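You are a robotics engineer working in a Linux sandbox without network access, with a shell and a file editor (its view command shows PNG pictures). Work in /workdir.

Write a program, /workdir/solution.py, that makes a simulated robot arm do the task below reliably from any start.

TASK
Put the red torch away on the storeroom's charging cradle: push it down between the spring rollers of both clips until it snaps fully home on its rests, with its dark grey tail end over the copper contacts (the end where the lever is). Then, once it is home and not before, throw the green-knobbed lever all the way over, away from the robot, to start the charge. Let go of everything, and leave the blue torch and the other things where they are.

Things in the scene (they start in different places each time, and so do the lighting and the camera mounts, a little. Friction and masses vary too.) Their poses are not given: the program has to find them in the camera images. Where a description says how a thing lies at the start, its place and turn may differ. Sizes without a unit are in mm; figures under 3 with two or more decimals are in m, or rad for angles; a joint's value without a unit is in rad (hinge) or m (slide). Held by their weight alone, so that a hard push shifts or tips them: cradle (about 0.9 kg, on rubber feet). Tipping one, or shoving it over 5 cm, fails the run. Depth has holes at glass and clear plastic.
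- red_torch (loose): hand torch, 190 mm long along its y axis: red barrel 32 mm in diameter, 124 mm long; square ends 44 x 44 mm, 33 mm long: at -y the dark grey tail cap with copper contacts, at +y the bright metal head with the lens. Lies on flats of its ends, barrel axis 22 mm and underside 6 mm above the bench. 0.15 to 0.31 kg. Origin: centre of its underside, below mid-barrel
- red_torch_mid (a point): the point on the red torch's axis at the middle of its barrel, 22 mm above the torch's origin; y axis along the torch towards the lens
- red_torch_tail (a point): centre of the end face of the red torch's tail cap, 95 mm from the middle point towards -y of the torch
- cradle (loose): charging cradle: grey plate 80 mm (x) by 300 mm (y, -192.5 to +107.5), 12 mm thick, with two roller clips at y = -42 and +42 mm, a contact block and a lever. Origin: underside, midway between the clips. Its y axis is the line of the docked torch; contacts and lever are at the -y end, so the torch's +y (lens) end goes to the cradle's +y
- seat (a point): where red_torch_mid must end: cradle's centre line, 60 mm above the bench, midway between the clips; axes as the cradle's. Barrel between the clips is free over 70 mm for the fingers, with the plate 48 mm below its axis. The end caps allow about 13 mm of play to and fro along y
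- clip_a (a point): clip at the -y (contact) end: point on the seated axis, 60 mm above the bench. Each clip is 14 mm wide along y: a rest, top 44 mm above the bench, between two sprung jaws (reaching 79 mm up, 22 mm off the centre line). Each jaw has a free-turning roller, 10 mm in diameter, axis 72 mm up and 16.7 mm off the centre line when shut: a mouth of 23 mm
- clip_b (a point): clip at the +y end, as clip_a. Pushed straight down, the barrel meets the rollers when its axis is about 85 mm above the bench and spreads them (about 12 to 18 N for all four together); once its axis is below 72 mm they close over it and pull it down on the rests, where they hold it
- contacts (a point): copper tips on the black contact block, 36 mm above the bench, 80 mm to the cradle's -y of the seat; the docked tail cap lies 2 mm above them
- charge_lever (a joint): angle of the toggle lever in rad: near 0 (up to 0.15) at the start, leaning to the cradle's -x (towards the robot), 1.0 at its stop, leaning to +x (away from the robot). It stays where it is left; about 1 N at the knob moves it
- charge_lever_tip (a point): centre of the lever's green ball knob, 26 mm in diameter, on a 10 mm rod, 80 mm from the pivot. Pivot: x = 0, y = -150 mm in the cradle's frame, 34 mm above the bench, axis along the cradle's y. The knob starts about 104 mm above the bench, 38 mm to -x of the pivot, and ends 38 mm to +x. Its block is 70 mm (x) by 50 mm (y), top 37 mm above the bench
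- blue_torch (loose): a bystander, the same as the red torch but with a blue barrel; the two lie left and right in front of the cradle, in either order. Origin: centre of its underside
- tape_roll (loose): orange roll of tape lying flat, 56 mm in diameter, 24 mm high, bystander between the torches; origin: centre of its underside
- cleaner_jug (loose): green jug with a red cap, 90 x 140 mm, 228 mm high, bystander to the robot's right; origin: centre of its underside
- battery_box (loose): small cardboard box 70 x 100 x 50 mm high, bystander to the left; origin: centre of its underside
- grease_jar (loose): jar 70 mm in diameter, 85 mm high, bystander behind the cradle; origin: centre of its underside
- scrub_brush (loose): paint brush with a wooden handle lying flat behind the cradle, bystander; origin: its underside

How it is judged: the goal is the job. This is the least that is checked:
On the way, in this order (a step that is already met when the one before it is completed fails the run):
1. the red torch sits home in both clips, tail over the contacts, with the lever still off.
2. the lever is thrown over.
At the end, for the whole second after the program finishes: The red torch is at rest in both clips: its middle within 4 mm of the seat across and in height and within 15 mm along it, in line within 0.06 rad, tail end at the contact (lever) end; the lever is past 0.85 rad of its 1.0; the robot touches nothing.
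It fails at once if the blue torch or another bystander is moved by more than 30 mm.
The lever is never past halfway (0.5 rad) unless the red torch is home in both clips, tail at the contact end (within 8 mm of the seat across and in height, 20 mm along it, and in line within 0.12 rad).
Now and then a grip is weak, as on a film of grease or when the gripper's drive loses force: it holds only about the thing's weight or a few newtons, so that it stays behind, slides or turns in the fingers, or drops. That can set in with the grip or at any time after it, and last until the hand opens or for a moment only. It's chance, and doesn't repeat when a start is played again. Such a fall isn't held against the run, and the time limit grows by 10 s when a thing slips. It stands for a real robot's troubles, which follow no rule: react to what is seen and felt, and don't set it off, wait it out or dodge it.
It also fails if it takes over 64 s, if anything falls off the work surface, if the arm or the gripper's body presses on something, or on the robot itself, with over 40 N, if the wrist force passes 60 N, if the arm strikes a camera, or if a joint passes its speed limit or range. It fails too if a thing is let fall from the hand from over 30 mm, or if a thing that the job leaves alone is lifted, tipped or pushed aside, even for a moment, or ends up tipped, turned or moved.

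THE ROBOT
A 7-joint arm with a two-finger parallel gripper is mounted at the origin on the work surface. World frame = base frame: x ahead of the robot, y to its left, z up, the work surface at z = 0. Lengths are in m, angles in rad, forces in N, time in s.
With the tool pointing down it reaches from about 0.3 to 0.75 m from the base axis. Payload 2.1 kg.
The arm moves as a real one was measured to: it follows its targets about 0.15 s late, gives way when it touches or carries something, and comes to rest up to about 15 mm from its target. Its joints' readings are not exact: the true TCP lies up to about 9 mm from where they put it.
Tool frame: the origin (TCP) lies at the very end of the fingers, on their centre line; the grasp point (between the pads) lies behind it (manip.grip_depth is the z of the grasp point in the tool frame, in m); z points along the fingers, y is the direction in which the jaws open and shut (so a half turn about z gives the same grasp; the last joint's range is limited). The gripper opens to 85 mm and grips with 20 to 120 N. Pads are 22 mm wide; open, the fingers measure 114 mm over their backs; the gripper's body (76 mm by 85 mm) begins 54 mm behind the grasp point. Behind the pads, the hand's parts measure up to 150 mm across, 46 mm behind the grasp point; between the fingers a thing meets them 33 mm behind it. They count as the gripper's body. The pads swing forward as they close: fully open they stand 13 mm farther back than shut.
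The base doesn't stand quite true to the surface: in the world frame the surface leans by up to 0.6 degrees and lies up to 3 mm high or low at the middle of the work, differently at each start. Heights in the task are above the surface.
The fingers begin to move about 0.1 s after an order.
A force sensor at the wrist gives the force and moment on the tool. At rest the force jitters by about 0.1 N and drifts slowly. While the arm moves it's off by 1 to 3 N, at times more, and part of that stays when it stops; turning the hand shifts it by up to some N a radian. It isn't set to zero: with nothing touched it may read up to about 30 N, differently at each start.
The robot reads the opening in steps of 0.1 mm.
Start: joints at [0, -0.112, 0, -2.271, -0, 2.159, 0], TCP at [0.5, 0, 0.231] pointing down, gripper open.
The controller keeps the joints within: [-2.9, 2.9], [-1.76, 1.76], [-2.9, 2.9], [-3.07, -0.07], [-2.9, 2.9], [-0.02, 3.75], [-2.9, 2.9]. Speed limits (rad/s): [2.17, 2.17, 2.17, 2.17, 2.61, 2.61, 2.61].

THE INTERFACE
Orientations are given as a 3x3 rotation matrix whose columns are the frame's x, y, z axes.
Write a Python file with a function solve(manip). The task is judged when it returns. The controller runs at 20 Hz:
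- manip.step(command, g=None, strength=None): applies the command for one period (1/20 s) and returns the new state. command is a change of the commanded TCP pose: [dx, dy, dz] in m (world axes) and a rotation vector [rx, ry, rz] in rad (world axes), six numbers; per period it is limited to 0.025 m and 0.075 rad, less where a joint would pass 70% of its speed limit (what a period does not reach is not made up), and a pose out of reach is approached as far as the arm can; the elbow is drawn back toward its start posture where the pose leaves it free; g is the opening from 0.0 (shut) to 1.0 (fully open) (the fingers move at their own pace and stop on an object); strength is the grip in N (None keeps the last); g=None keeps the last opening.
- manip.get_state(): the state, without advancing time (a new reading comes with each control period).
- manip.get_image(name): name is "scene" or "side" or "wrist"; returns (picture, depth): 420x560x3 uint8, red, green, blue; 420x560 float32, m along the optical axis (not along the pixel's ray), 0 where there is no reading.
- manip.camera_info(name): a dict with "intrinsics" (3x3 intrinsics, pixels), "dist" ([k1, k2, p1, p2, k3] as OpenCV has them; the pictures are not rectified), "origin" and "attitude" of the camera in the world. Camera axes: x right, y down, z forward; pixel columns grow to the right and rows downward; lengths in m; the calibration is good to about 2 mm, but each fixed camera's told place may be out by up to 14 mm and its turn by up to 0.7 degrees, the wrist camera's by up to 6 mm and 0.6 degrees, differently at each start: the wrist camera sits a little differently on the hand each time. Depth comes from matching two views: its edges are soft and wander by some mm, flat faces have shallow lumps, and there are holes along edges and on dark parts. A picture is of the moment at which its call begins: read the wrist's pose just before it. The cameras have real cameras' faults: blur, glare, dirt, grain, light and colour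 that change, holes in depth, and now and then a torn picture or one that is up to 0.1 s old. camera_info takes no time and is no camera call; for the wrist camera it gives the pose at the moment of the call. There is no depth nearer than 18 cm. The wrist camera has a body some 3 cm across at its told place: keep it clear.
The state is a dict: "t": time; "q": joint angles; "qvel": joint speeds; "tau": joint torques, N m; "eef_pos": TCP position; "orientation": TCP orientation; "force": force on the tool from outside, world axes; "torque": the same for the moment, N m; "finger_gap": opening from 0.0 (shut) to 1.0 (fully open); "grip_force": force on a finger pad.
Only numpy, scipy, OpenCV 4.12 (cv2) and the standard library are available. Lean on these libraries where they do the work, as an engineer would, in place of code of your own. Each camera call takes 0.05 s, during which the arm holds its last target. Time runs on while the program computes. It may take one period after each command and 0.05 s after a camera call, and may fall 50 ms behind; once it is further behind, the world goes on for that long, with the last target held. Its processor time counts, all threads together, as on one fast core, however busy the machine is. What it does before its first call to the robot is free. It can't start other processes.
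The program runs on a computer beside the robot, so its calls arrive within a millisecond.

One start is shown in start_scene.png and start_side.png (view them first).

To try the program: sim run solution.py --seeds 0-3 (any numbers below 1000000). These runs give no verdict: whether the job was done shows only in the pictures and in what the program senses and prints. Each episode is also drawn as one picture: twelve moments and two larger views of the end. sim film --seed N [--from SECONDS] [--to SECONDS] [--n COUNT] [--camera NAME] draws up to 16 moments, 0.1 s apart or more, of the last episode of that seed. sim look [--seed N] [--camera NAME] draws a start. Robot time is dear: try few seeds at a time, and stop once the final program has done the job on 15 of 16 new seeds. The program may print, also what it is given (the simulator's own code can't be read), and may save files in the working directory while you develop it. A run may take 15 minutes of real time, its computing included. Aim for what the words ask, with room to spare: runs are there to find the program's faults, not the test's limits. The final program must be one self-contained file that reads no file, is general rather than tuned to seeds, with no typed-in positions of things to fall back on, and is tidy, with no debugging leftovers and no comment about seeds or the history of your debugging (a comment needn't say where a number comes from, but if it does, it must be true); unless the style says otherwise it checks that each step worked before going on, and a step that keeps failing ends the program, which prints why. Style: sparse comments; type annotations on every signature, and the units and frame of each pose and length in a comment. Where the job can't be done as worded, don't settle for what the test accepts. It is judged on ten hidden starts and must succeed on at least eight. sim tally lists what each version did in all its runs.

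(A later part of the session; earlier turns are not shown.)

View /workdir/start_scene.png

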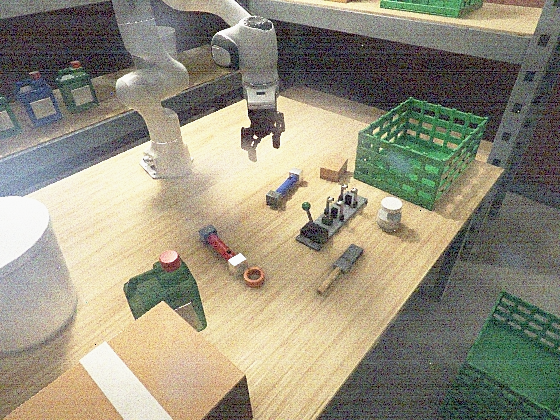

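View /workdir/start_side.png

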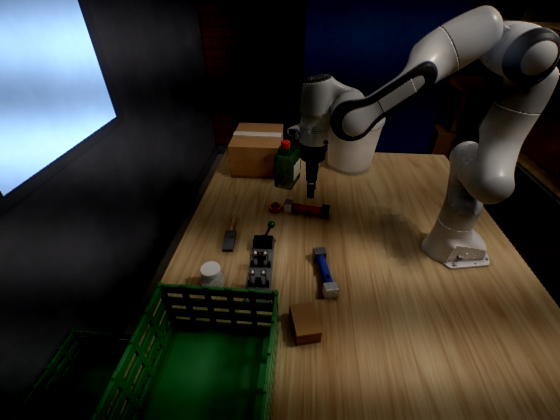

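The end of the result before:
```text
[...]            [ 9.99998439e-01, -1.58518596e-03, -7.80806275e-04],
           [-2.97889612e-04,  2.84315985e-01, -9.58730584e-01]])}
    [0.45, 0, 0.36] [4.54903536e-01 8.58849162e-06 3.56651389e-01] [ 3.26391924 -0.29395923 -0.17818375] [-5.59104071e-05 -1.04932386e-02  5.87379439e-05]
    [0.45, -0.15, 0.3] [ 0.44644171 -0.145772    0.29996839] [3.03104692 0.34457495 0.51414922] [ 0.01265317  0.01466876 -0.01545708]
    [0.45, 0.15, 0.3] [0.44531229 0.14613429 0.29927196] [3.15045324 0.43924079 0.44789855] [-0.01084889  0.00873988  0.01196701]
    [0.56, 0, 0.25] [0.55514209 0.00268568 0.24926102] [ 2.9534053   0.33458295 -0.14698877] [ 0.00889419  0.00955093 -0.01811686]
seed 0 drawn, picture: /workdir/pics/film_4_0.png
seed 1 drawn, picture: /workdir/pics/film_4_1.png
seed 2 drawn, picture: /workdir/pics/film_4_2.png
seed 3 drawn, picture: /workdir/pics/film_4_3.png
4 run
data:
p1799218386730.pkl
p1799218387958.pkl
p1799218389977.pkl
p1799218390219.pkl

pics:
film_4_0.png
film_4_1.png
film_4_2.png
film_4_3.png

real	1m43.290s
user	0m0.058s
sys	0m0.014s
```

```bash
cd /workdir; cat > show.py <<'E'
import pickle,glob,cv2,numpy as np
for k,f in enumerate(sorted(glob.glob('data/p*.pkl'))):
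    o=pickle.load(open(f,'rb'))
    ims=[x[3][...,::-1] for x in o]
    cv2.imwrite(f'pics/all{k}.png',np.vstack([np.hstack(ims[i*3:i*3+3]) for i in range(3)]))
E
python3 show.py
```

View /workdir/pics/all0.png

View /workdir/pics/all1.png

View /workdir/pics/all2.png

View /workdir/pics/all3.png

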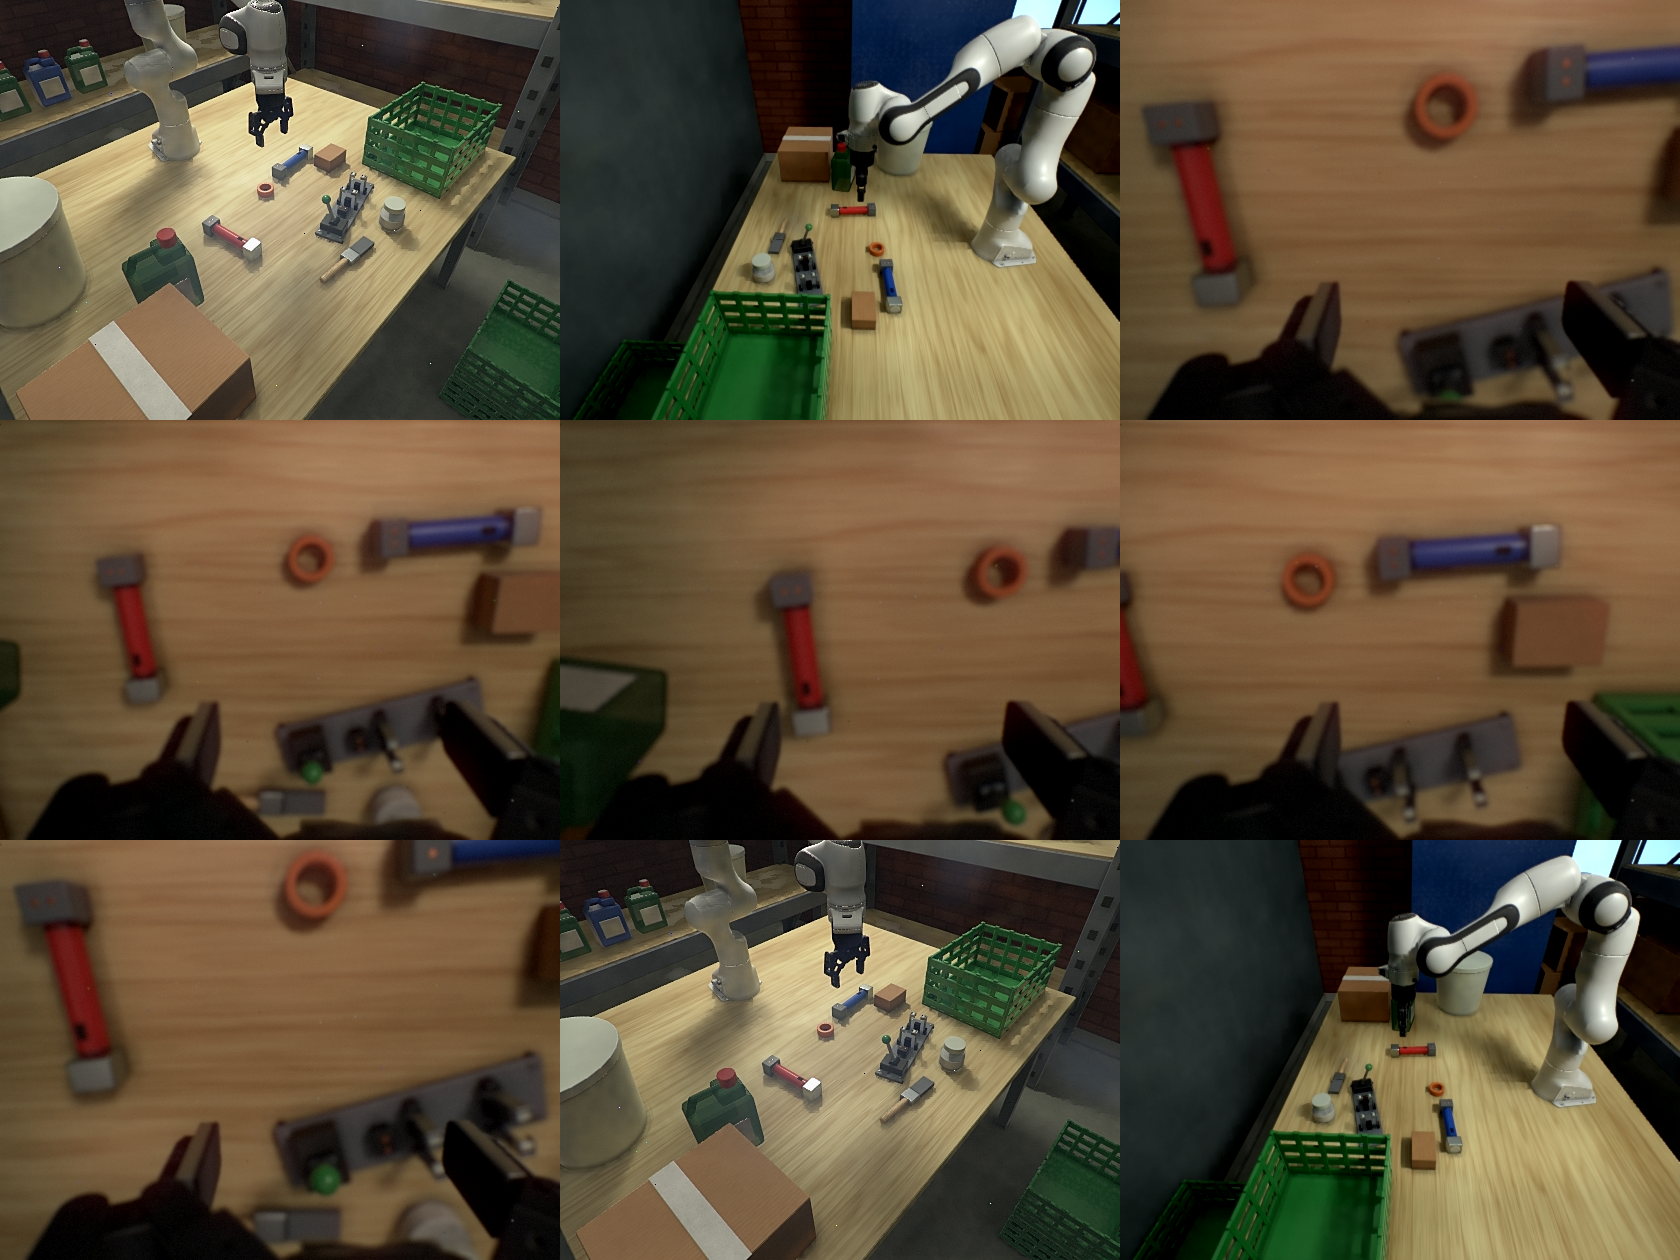

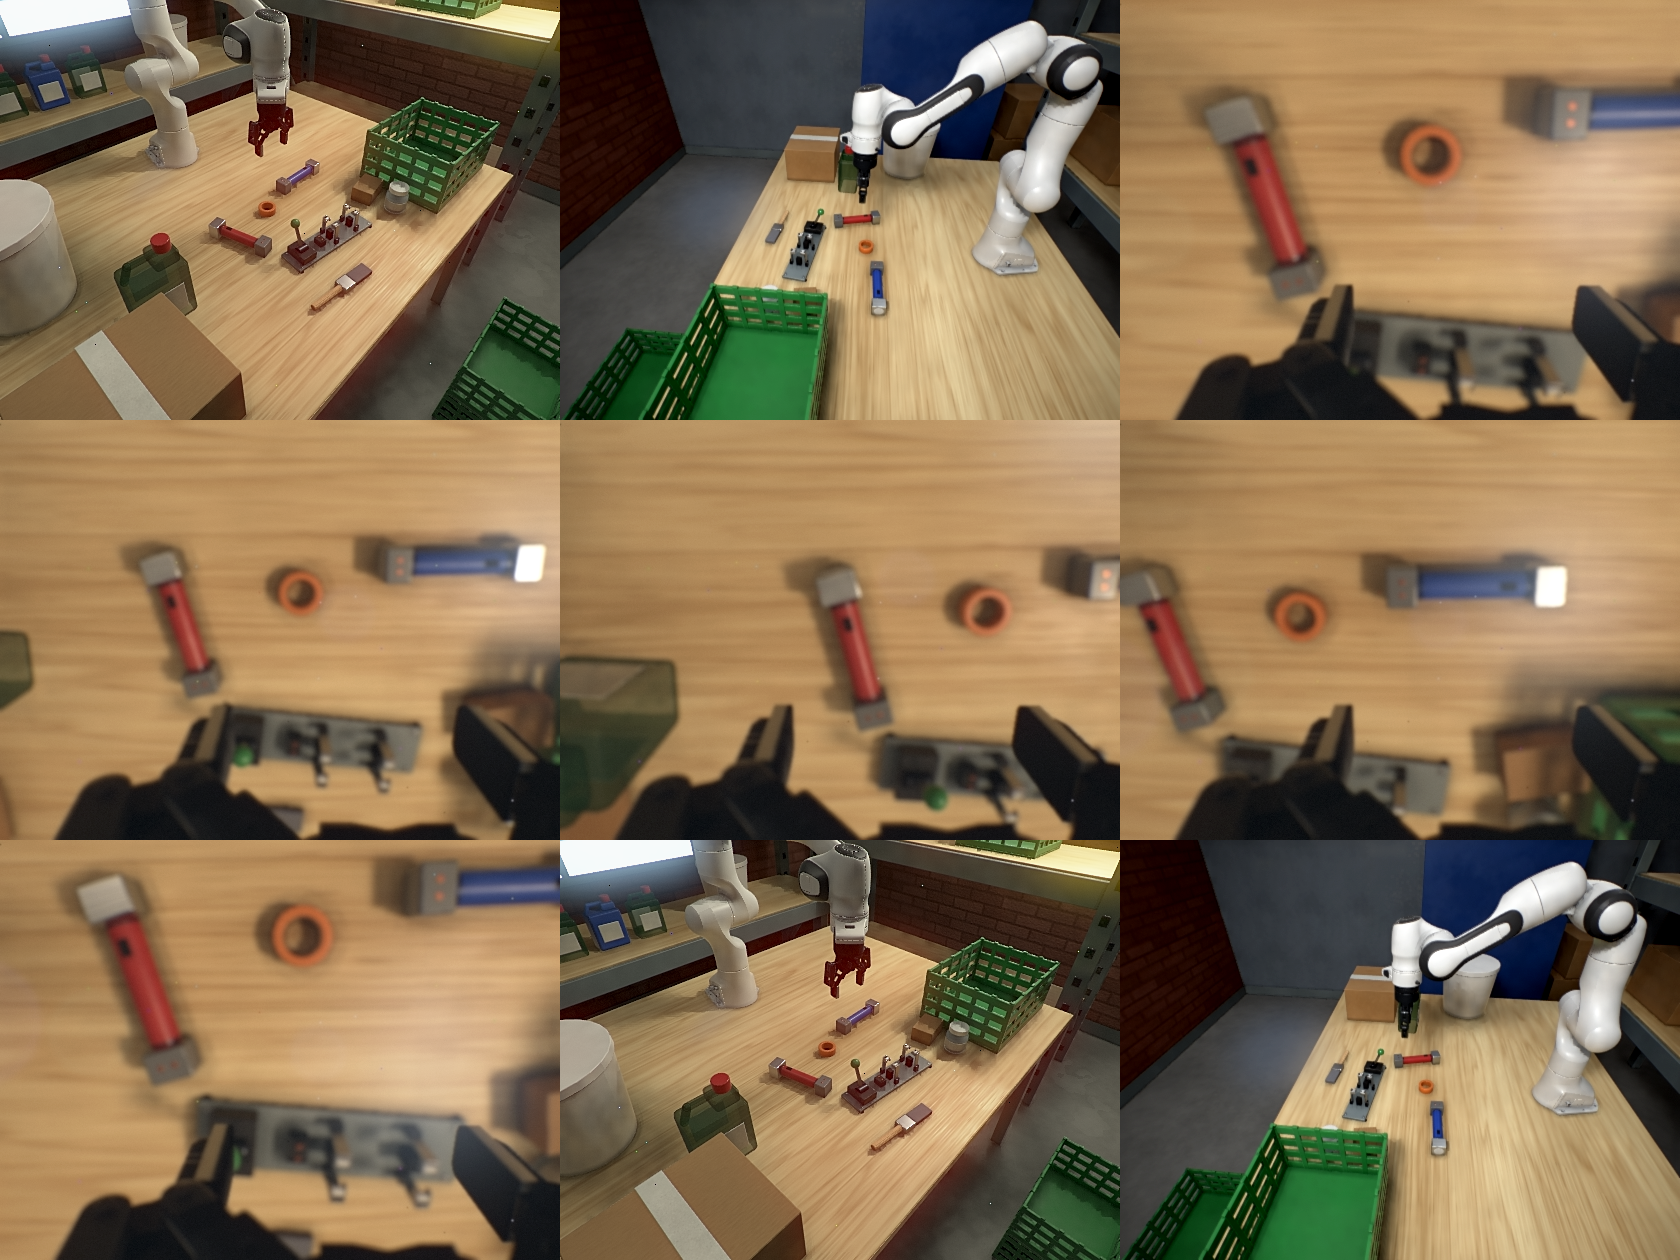

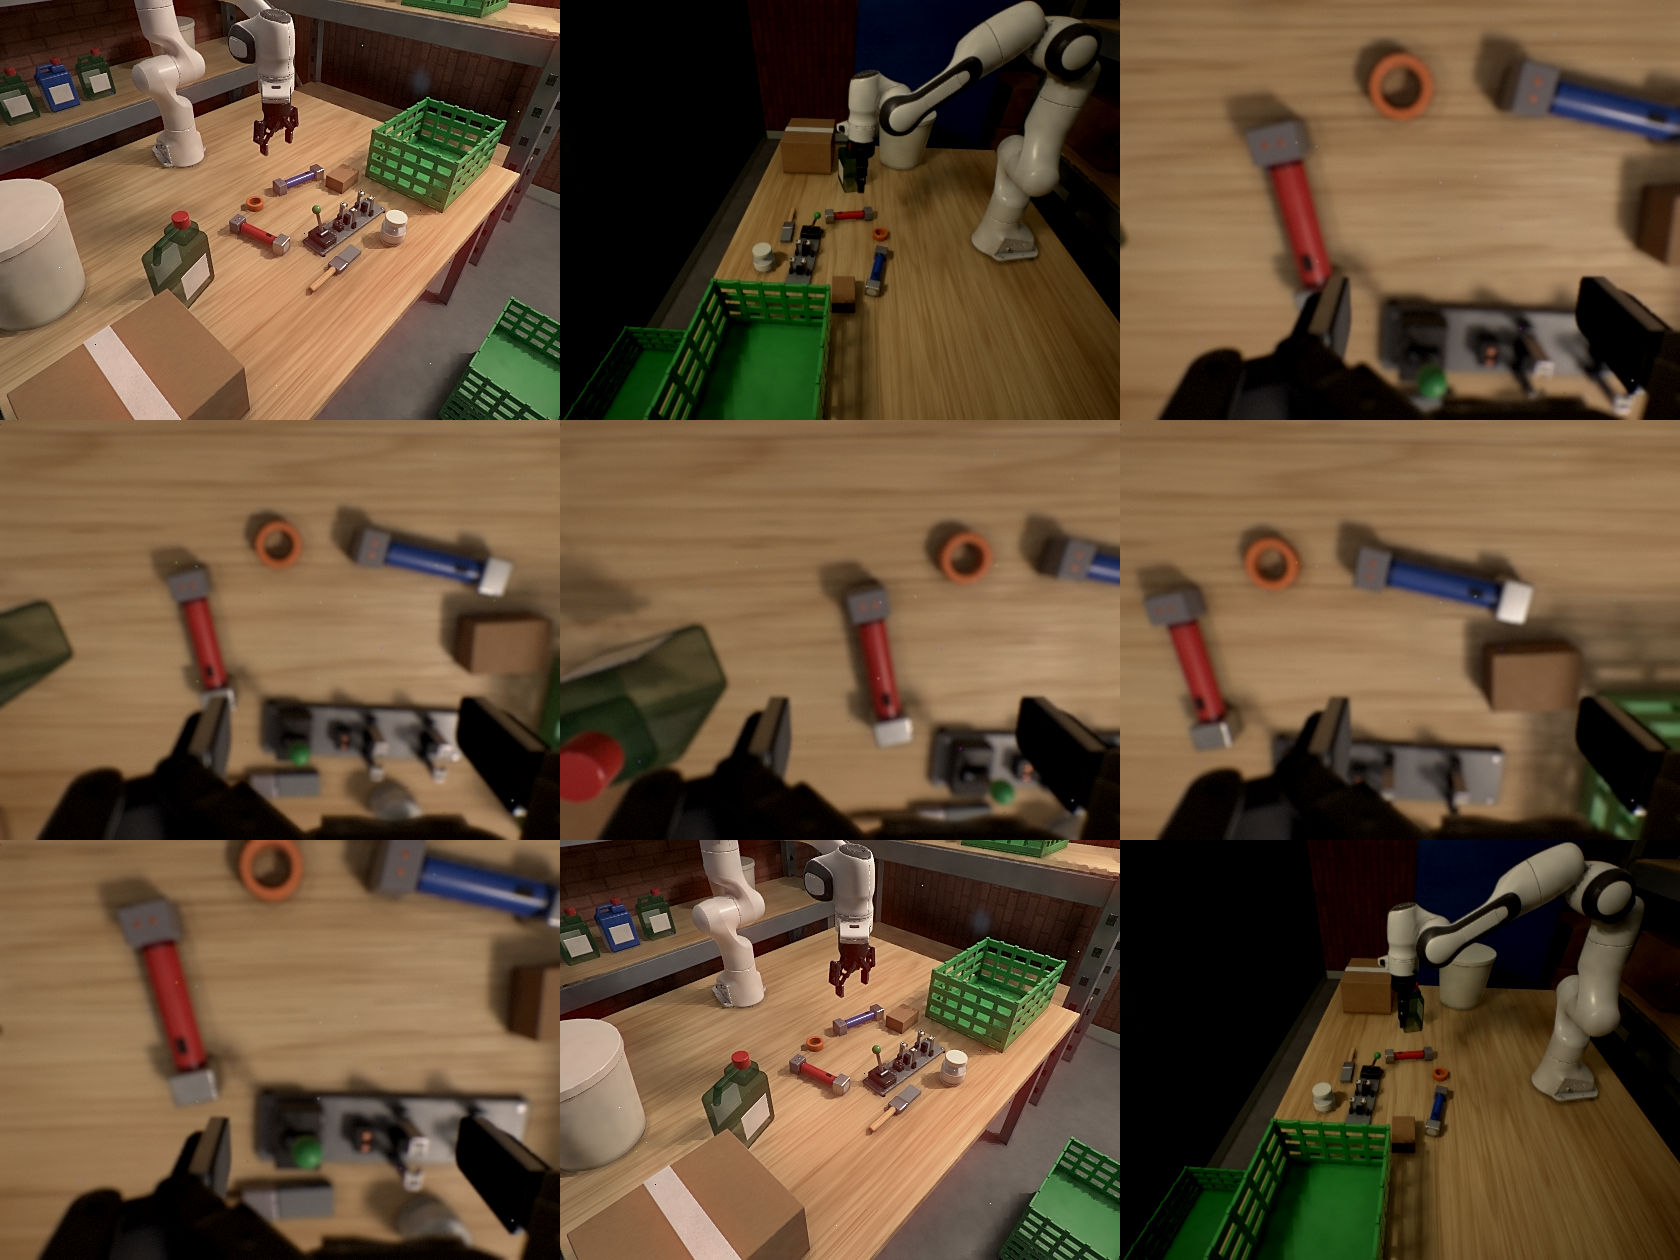

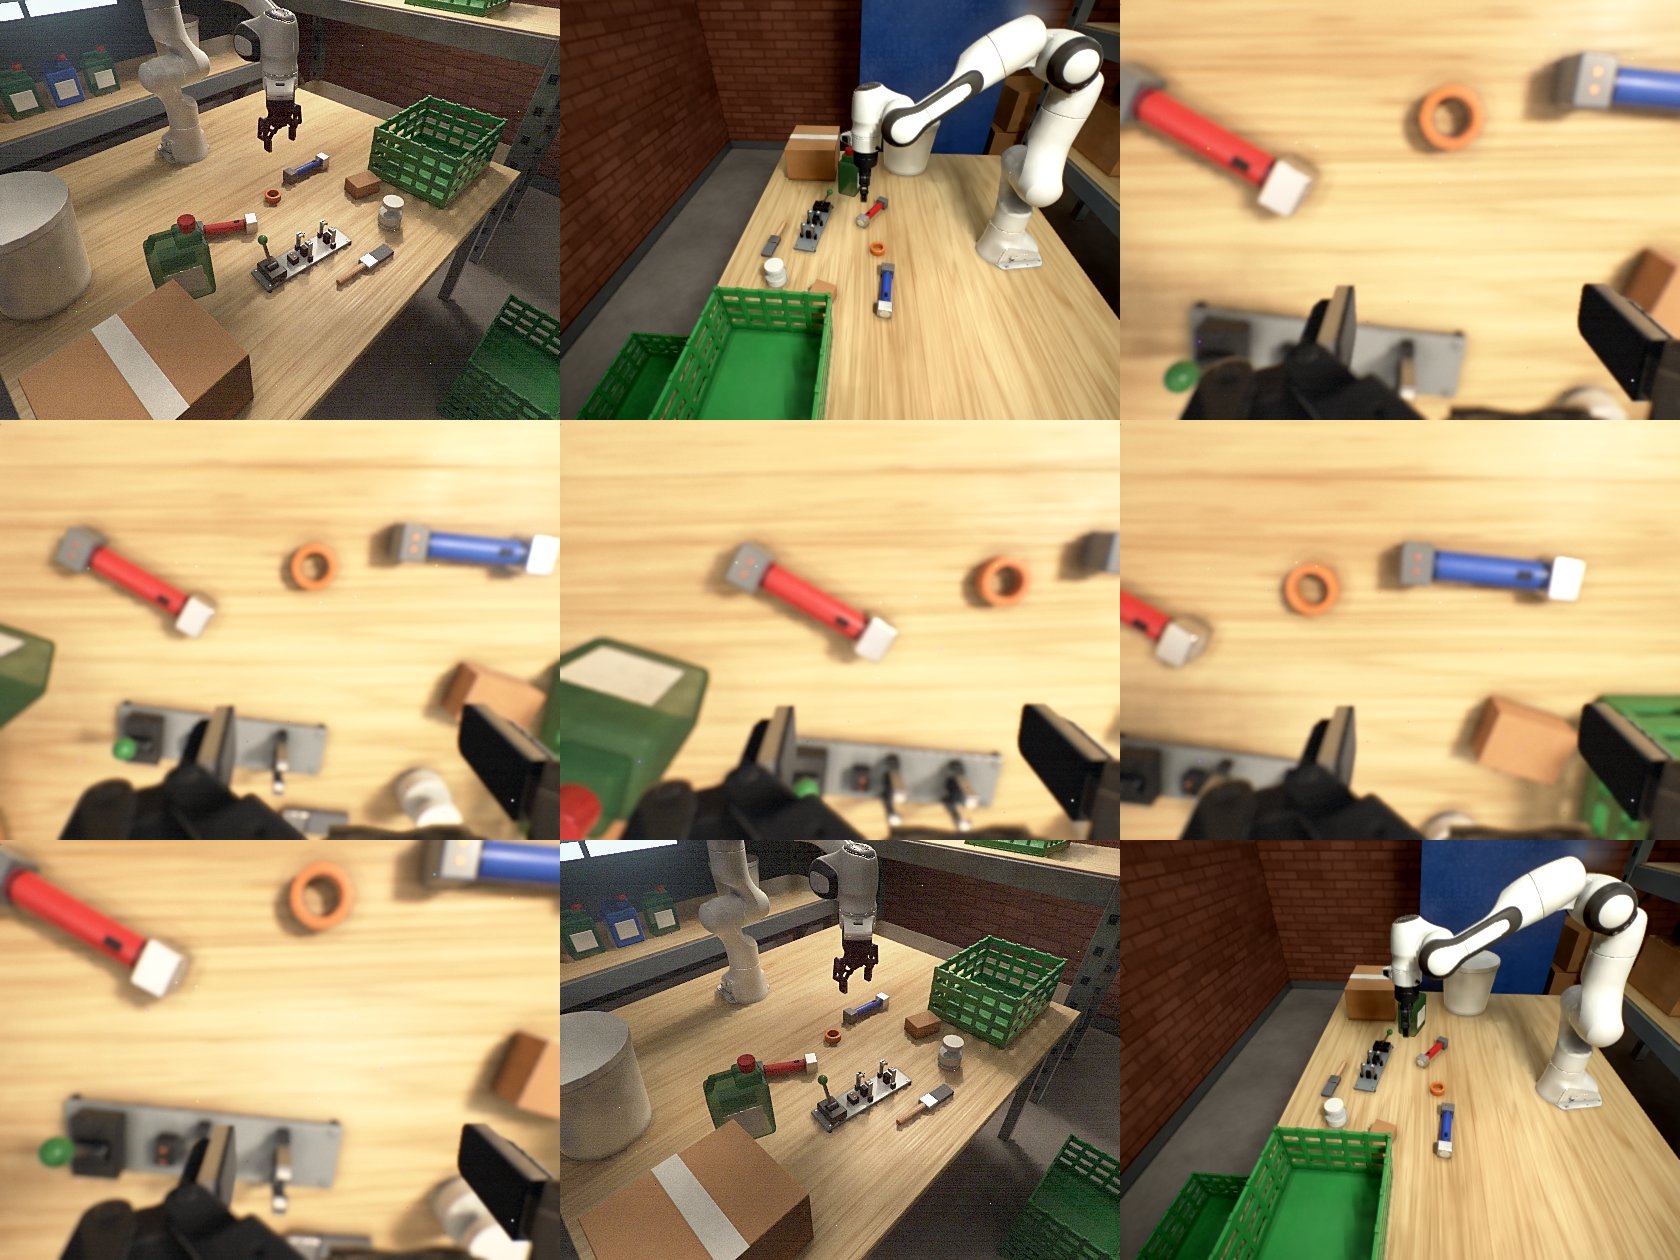

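```bash
cd /workdir; cat > show2.py <<'E'
import pickle,glob,cv2,numpy as np
def cloud(ci,d):
    u,v=np.meshgrid(np.arange(560),np.arange(420))
    n=cv2.undistortPoints(np.stack([u,v],-1).reshape(-1,1,2).astype(np.float32),ci['intrinsics'],ci['dist']).reshape(420,560,2)
    P=np.dstack([n,np.ones((420,560))])*d[...,None]
    return P@ci['attitude'].T+ci['origin']
if __name__=='__main__':
  for k,f in enumerate(sorted(glob.glob('data/p*.pkl'))):
    o=pickle.load(open(f,'rb')); ims=[]
    for n,s,ci,im,d in o:
        P=cloud(ci,d); c=cv2.applyColorMap(np.clip((P[...,2]+.02)/.14*255,0,255).astype(np.uint8),cv2.COLORMAP_TURBO); c[d==0]=0; ims.append(c)
        m=(d>0)&(abs(P[...,2])<.02)&(P[...,0]>.25)&(P[...,0]<.75)&(abs(P[...,1])<.35)
        Q=P[m]; 
        for i in range(4):
            A=np.c_[Q[:,:2]-[.5,0],np.ones(len(Q))]; w=np.linalg.lstsq(A,Q[:,2],rcond=None)[0]; r=Q[:,2]-A@w; Q=Q[abs(r)<2.5*r.std()]
        print(k,n,w.round(4),r.std().round(4))
    cv2.imwrite(f'pics/dep{k}.png',np.vstack([np.hstack(ims[i*3:i*3+3]) for i in range(3)]))
E
python3 show2.py
```

View /workdir/pics/dep0.png

View /workdir/pics/dep3.png

```text
0 scene [-0.005   0.0048 -0.0032] 0.0024
0 side [-0.0108 -0.002  -0.0097] 0.003
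0 wrist [-0.0003 -0.0172  0.0054] 0.0008
0 wrist [-0.0005 -0.0181  0.006 ] 0.001
0 wrist [-0.005  -0.0187  0.0028] 0.0009
0 wrist [ 0.0035 -0.0157  0.0086] 0.0009
0 wrist [-0.0002 -0.0188  0.0052] 0.0008
0 scene [-0.0067  0.006  -0.003 ] 0.0023
0 side [-0.0104 -0.0008 -0.0095] 0.0031
1 scene [0.0001 0.018  0.004 ] 0.0023
1 side [ 0.014   0.011  -0.0054] 0.0028
1 wrist [ 0.0068 -0.0025  0.0011] 0.0008
1 wrist [ 0.0068 -0.0035  0.0009] 0.001
1 wrist [ 0.0021 -0.004  -0.0009] 0.0009
1 wrist [ 0.0106 -0.0012  0.0026] 0.0009
1 wrist [ 0.0072 -0.0043  0.0009] 0.0008
1 scene [-0.001   0.0179  0.004 ] 0.0023
1 side [ 0.0147  0.0122 -0.0057] 0.0029
2 scene [ 0.0143  0.0007 -0.0109] 0.0029
2 side [ 0.0128 -0.0074  0.0055] 0.0027
2 wrist [ 0.018  -0.0159  0.0038] 0.0008
2 wrist [ 0.0179 -0.0168  0.0046] 0.001
2 wrist [ 0.0134 -0.0174  0.0011] 0.0009
2 wrist [ 0.0219 -0.0145  0.0073] 0.0009
2 wrist [ 0.0182 -0.0175  0.0037] 0.0008
2 scene [ 0.011   0.0008 -0.0108] 0.0029
2 side [ 0.0118 -0.0067  0.0055] 0.0027
3 scene [-0.0073  0.0132  0.0151] 0.0021
3 side [-0.0085  0.01   -0.0084] 0.0027
3 wrist [ 0.0072 -0.0171  0.0082] 0.0008
3 wrist [ 0.0071 -0.0181  0.0087] 0.001
3 wrist [ 0.0024 -0.0186  0.0047] 0.0009
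3 wrist [ 0.011  -0.0156  0.012 ] 0.0009
3 wrist [ 0.0073 -0.0188  0.0081] 0.0008
3 scene [-0.0067  0.0129  0.0151] 0.0021
3 side [-0.0071  0.0112 -0.0089] 0.0027
```

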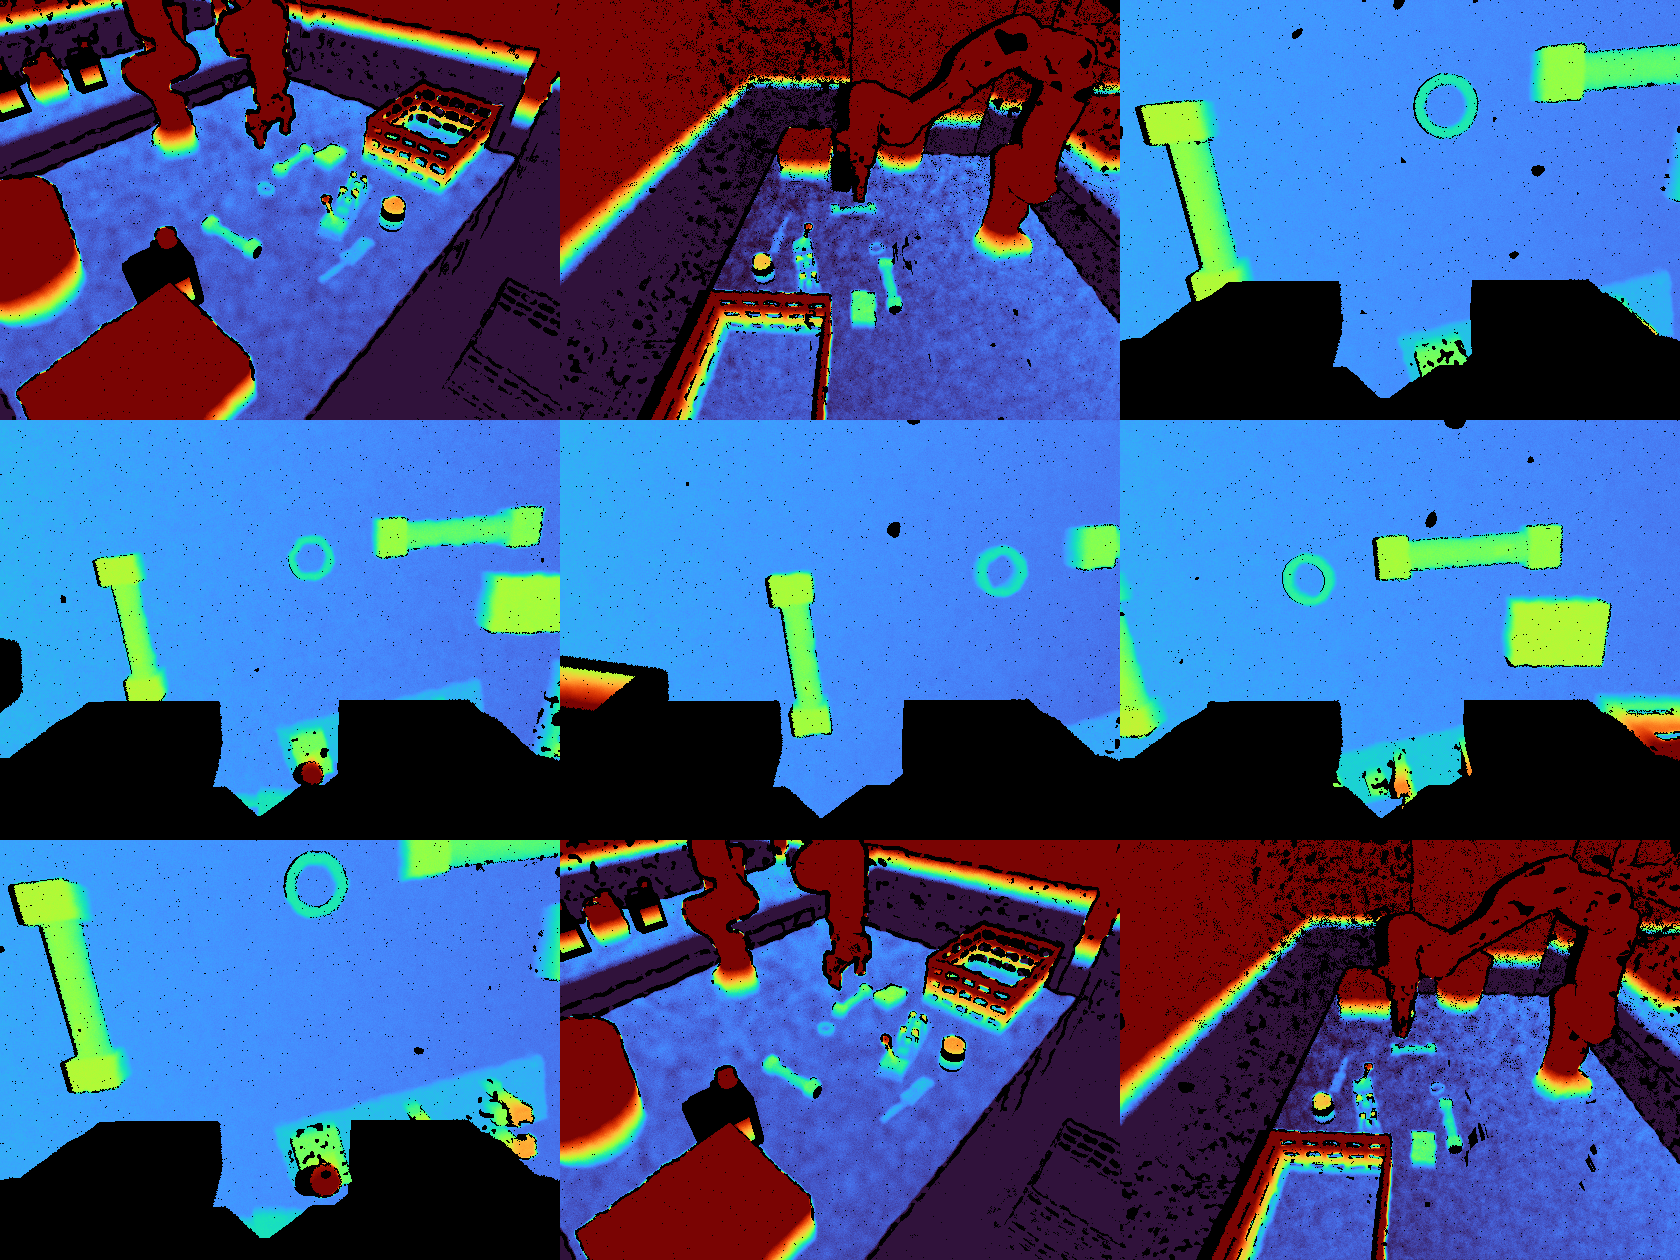

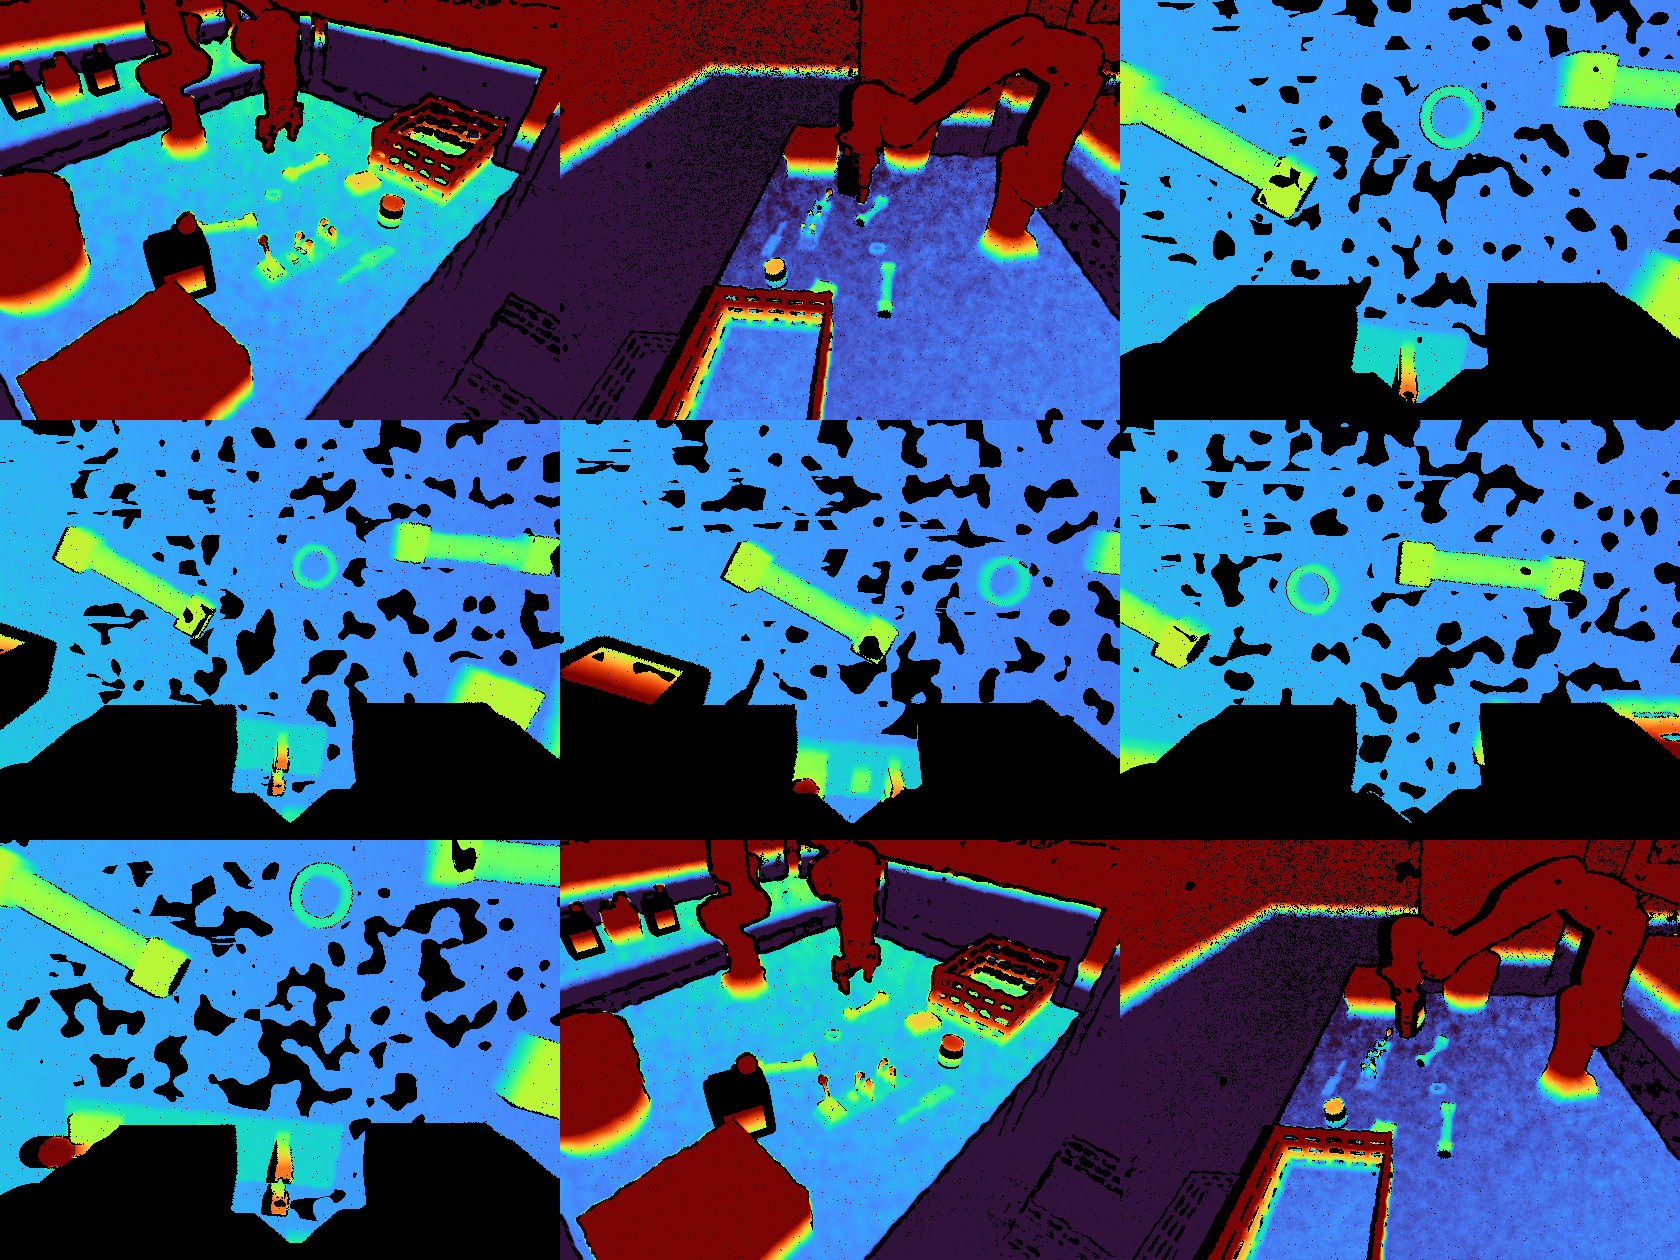

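```bash
cd /workdir; for s in 4 5 6 7 8 9 10 11 12 13 14 15; do sim look --seed $s --camera scene; done; ls pics
```

```text
picture: /workdir/pics/look_1.png
picture: /workdir/pics/look_2.png
picture: /workdir/pics/look_3.png
picture: /workdir/pics/look_4.png
picture: /workdir/pics/look_5.png
picture: /workdir/pics/look_6.png
picture: /workdir/pics/look_7.png
picture: /workdir/pics/look_8.png
picture: /workdir/pics/look_9.png
picture: /workdir/pics/look_10.png
picture: /workdir/pics/look_11.png
picture: /workdir/pics/look_12.png
all0.png
all1.png
all2.png
all3.png
dep0.png
dep1.png
dep2.png
dep3.png
film_4_0.png
film_4_1.png
film_4_2.png
film_4_3.png
look_1.png
look_10.png
look_11.png
look_12.png
look_2.png
look_3.png
look_4.png
look_5.png
look_6.png
look_7.png
look_8.png
look_9.png
```

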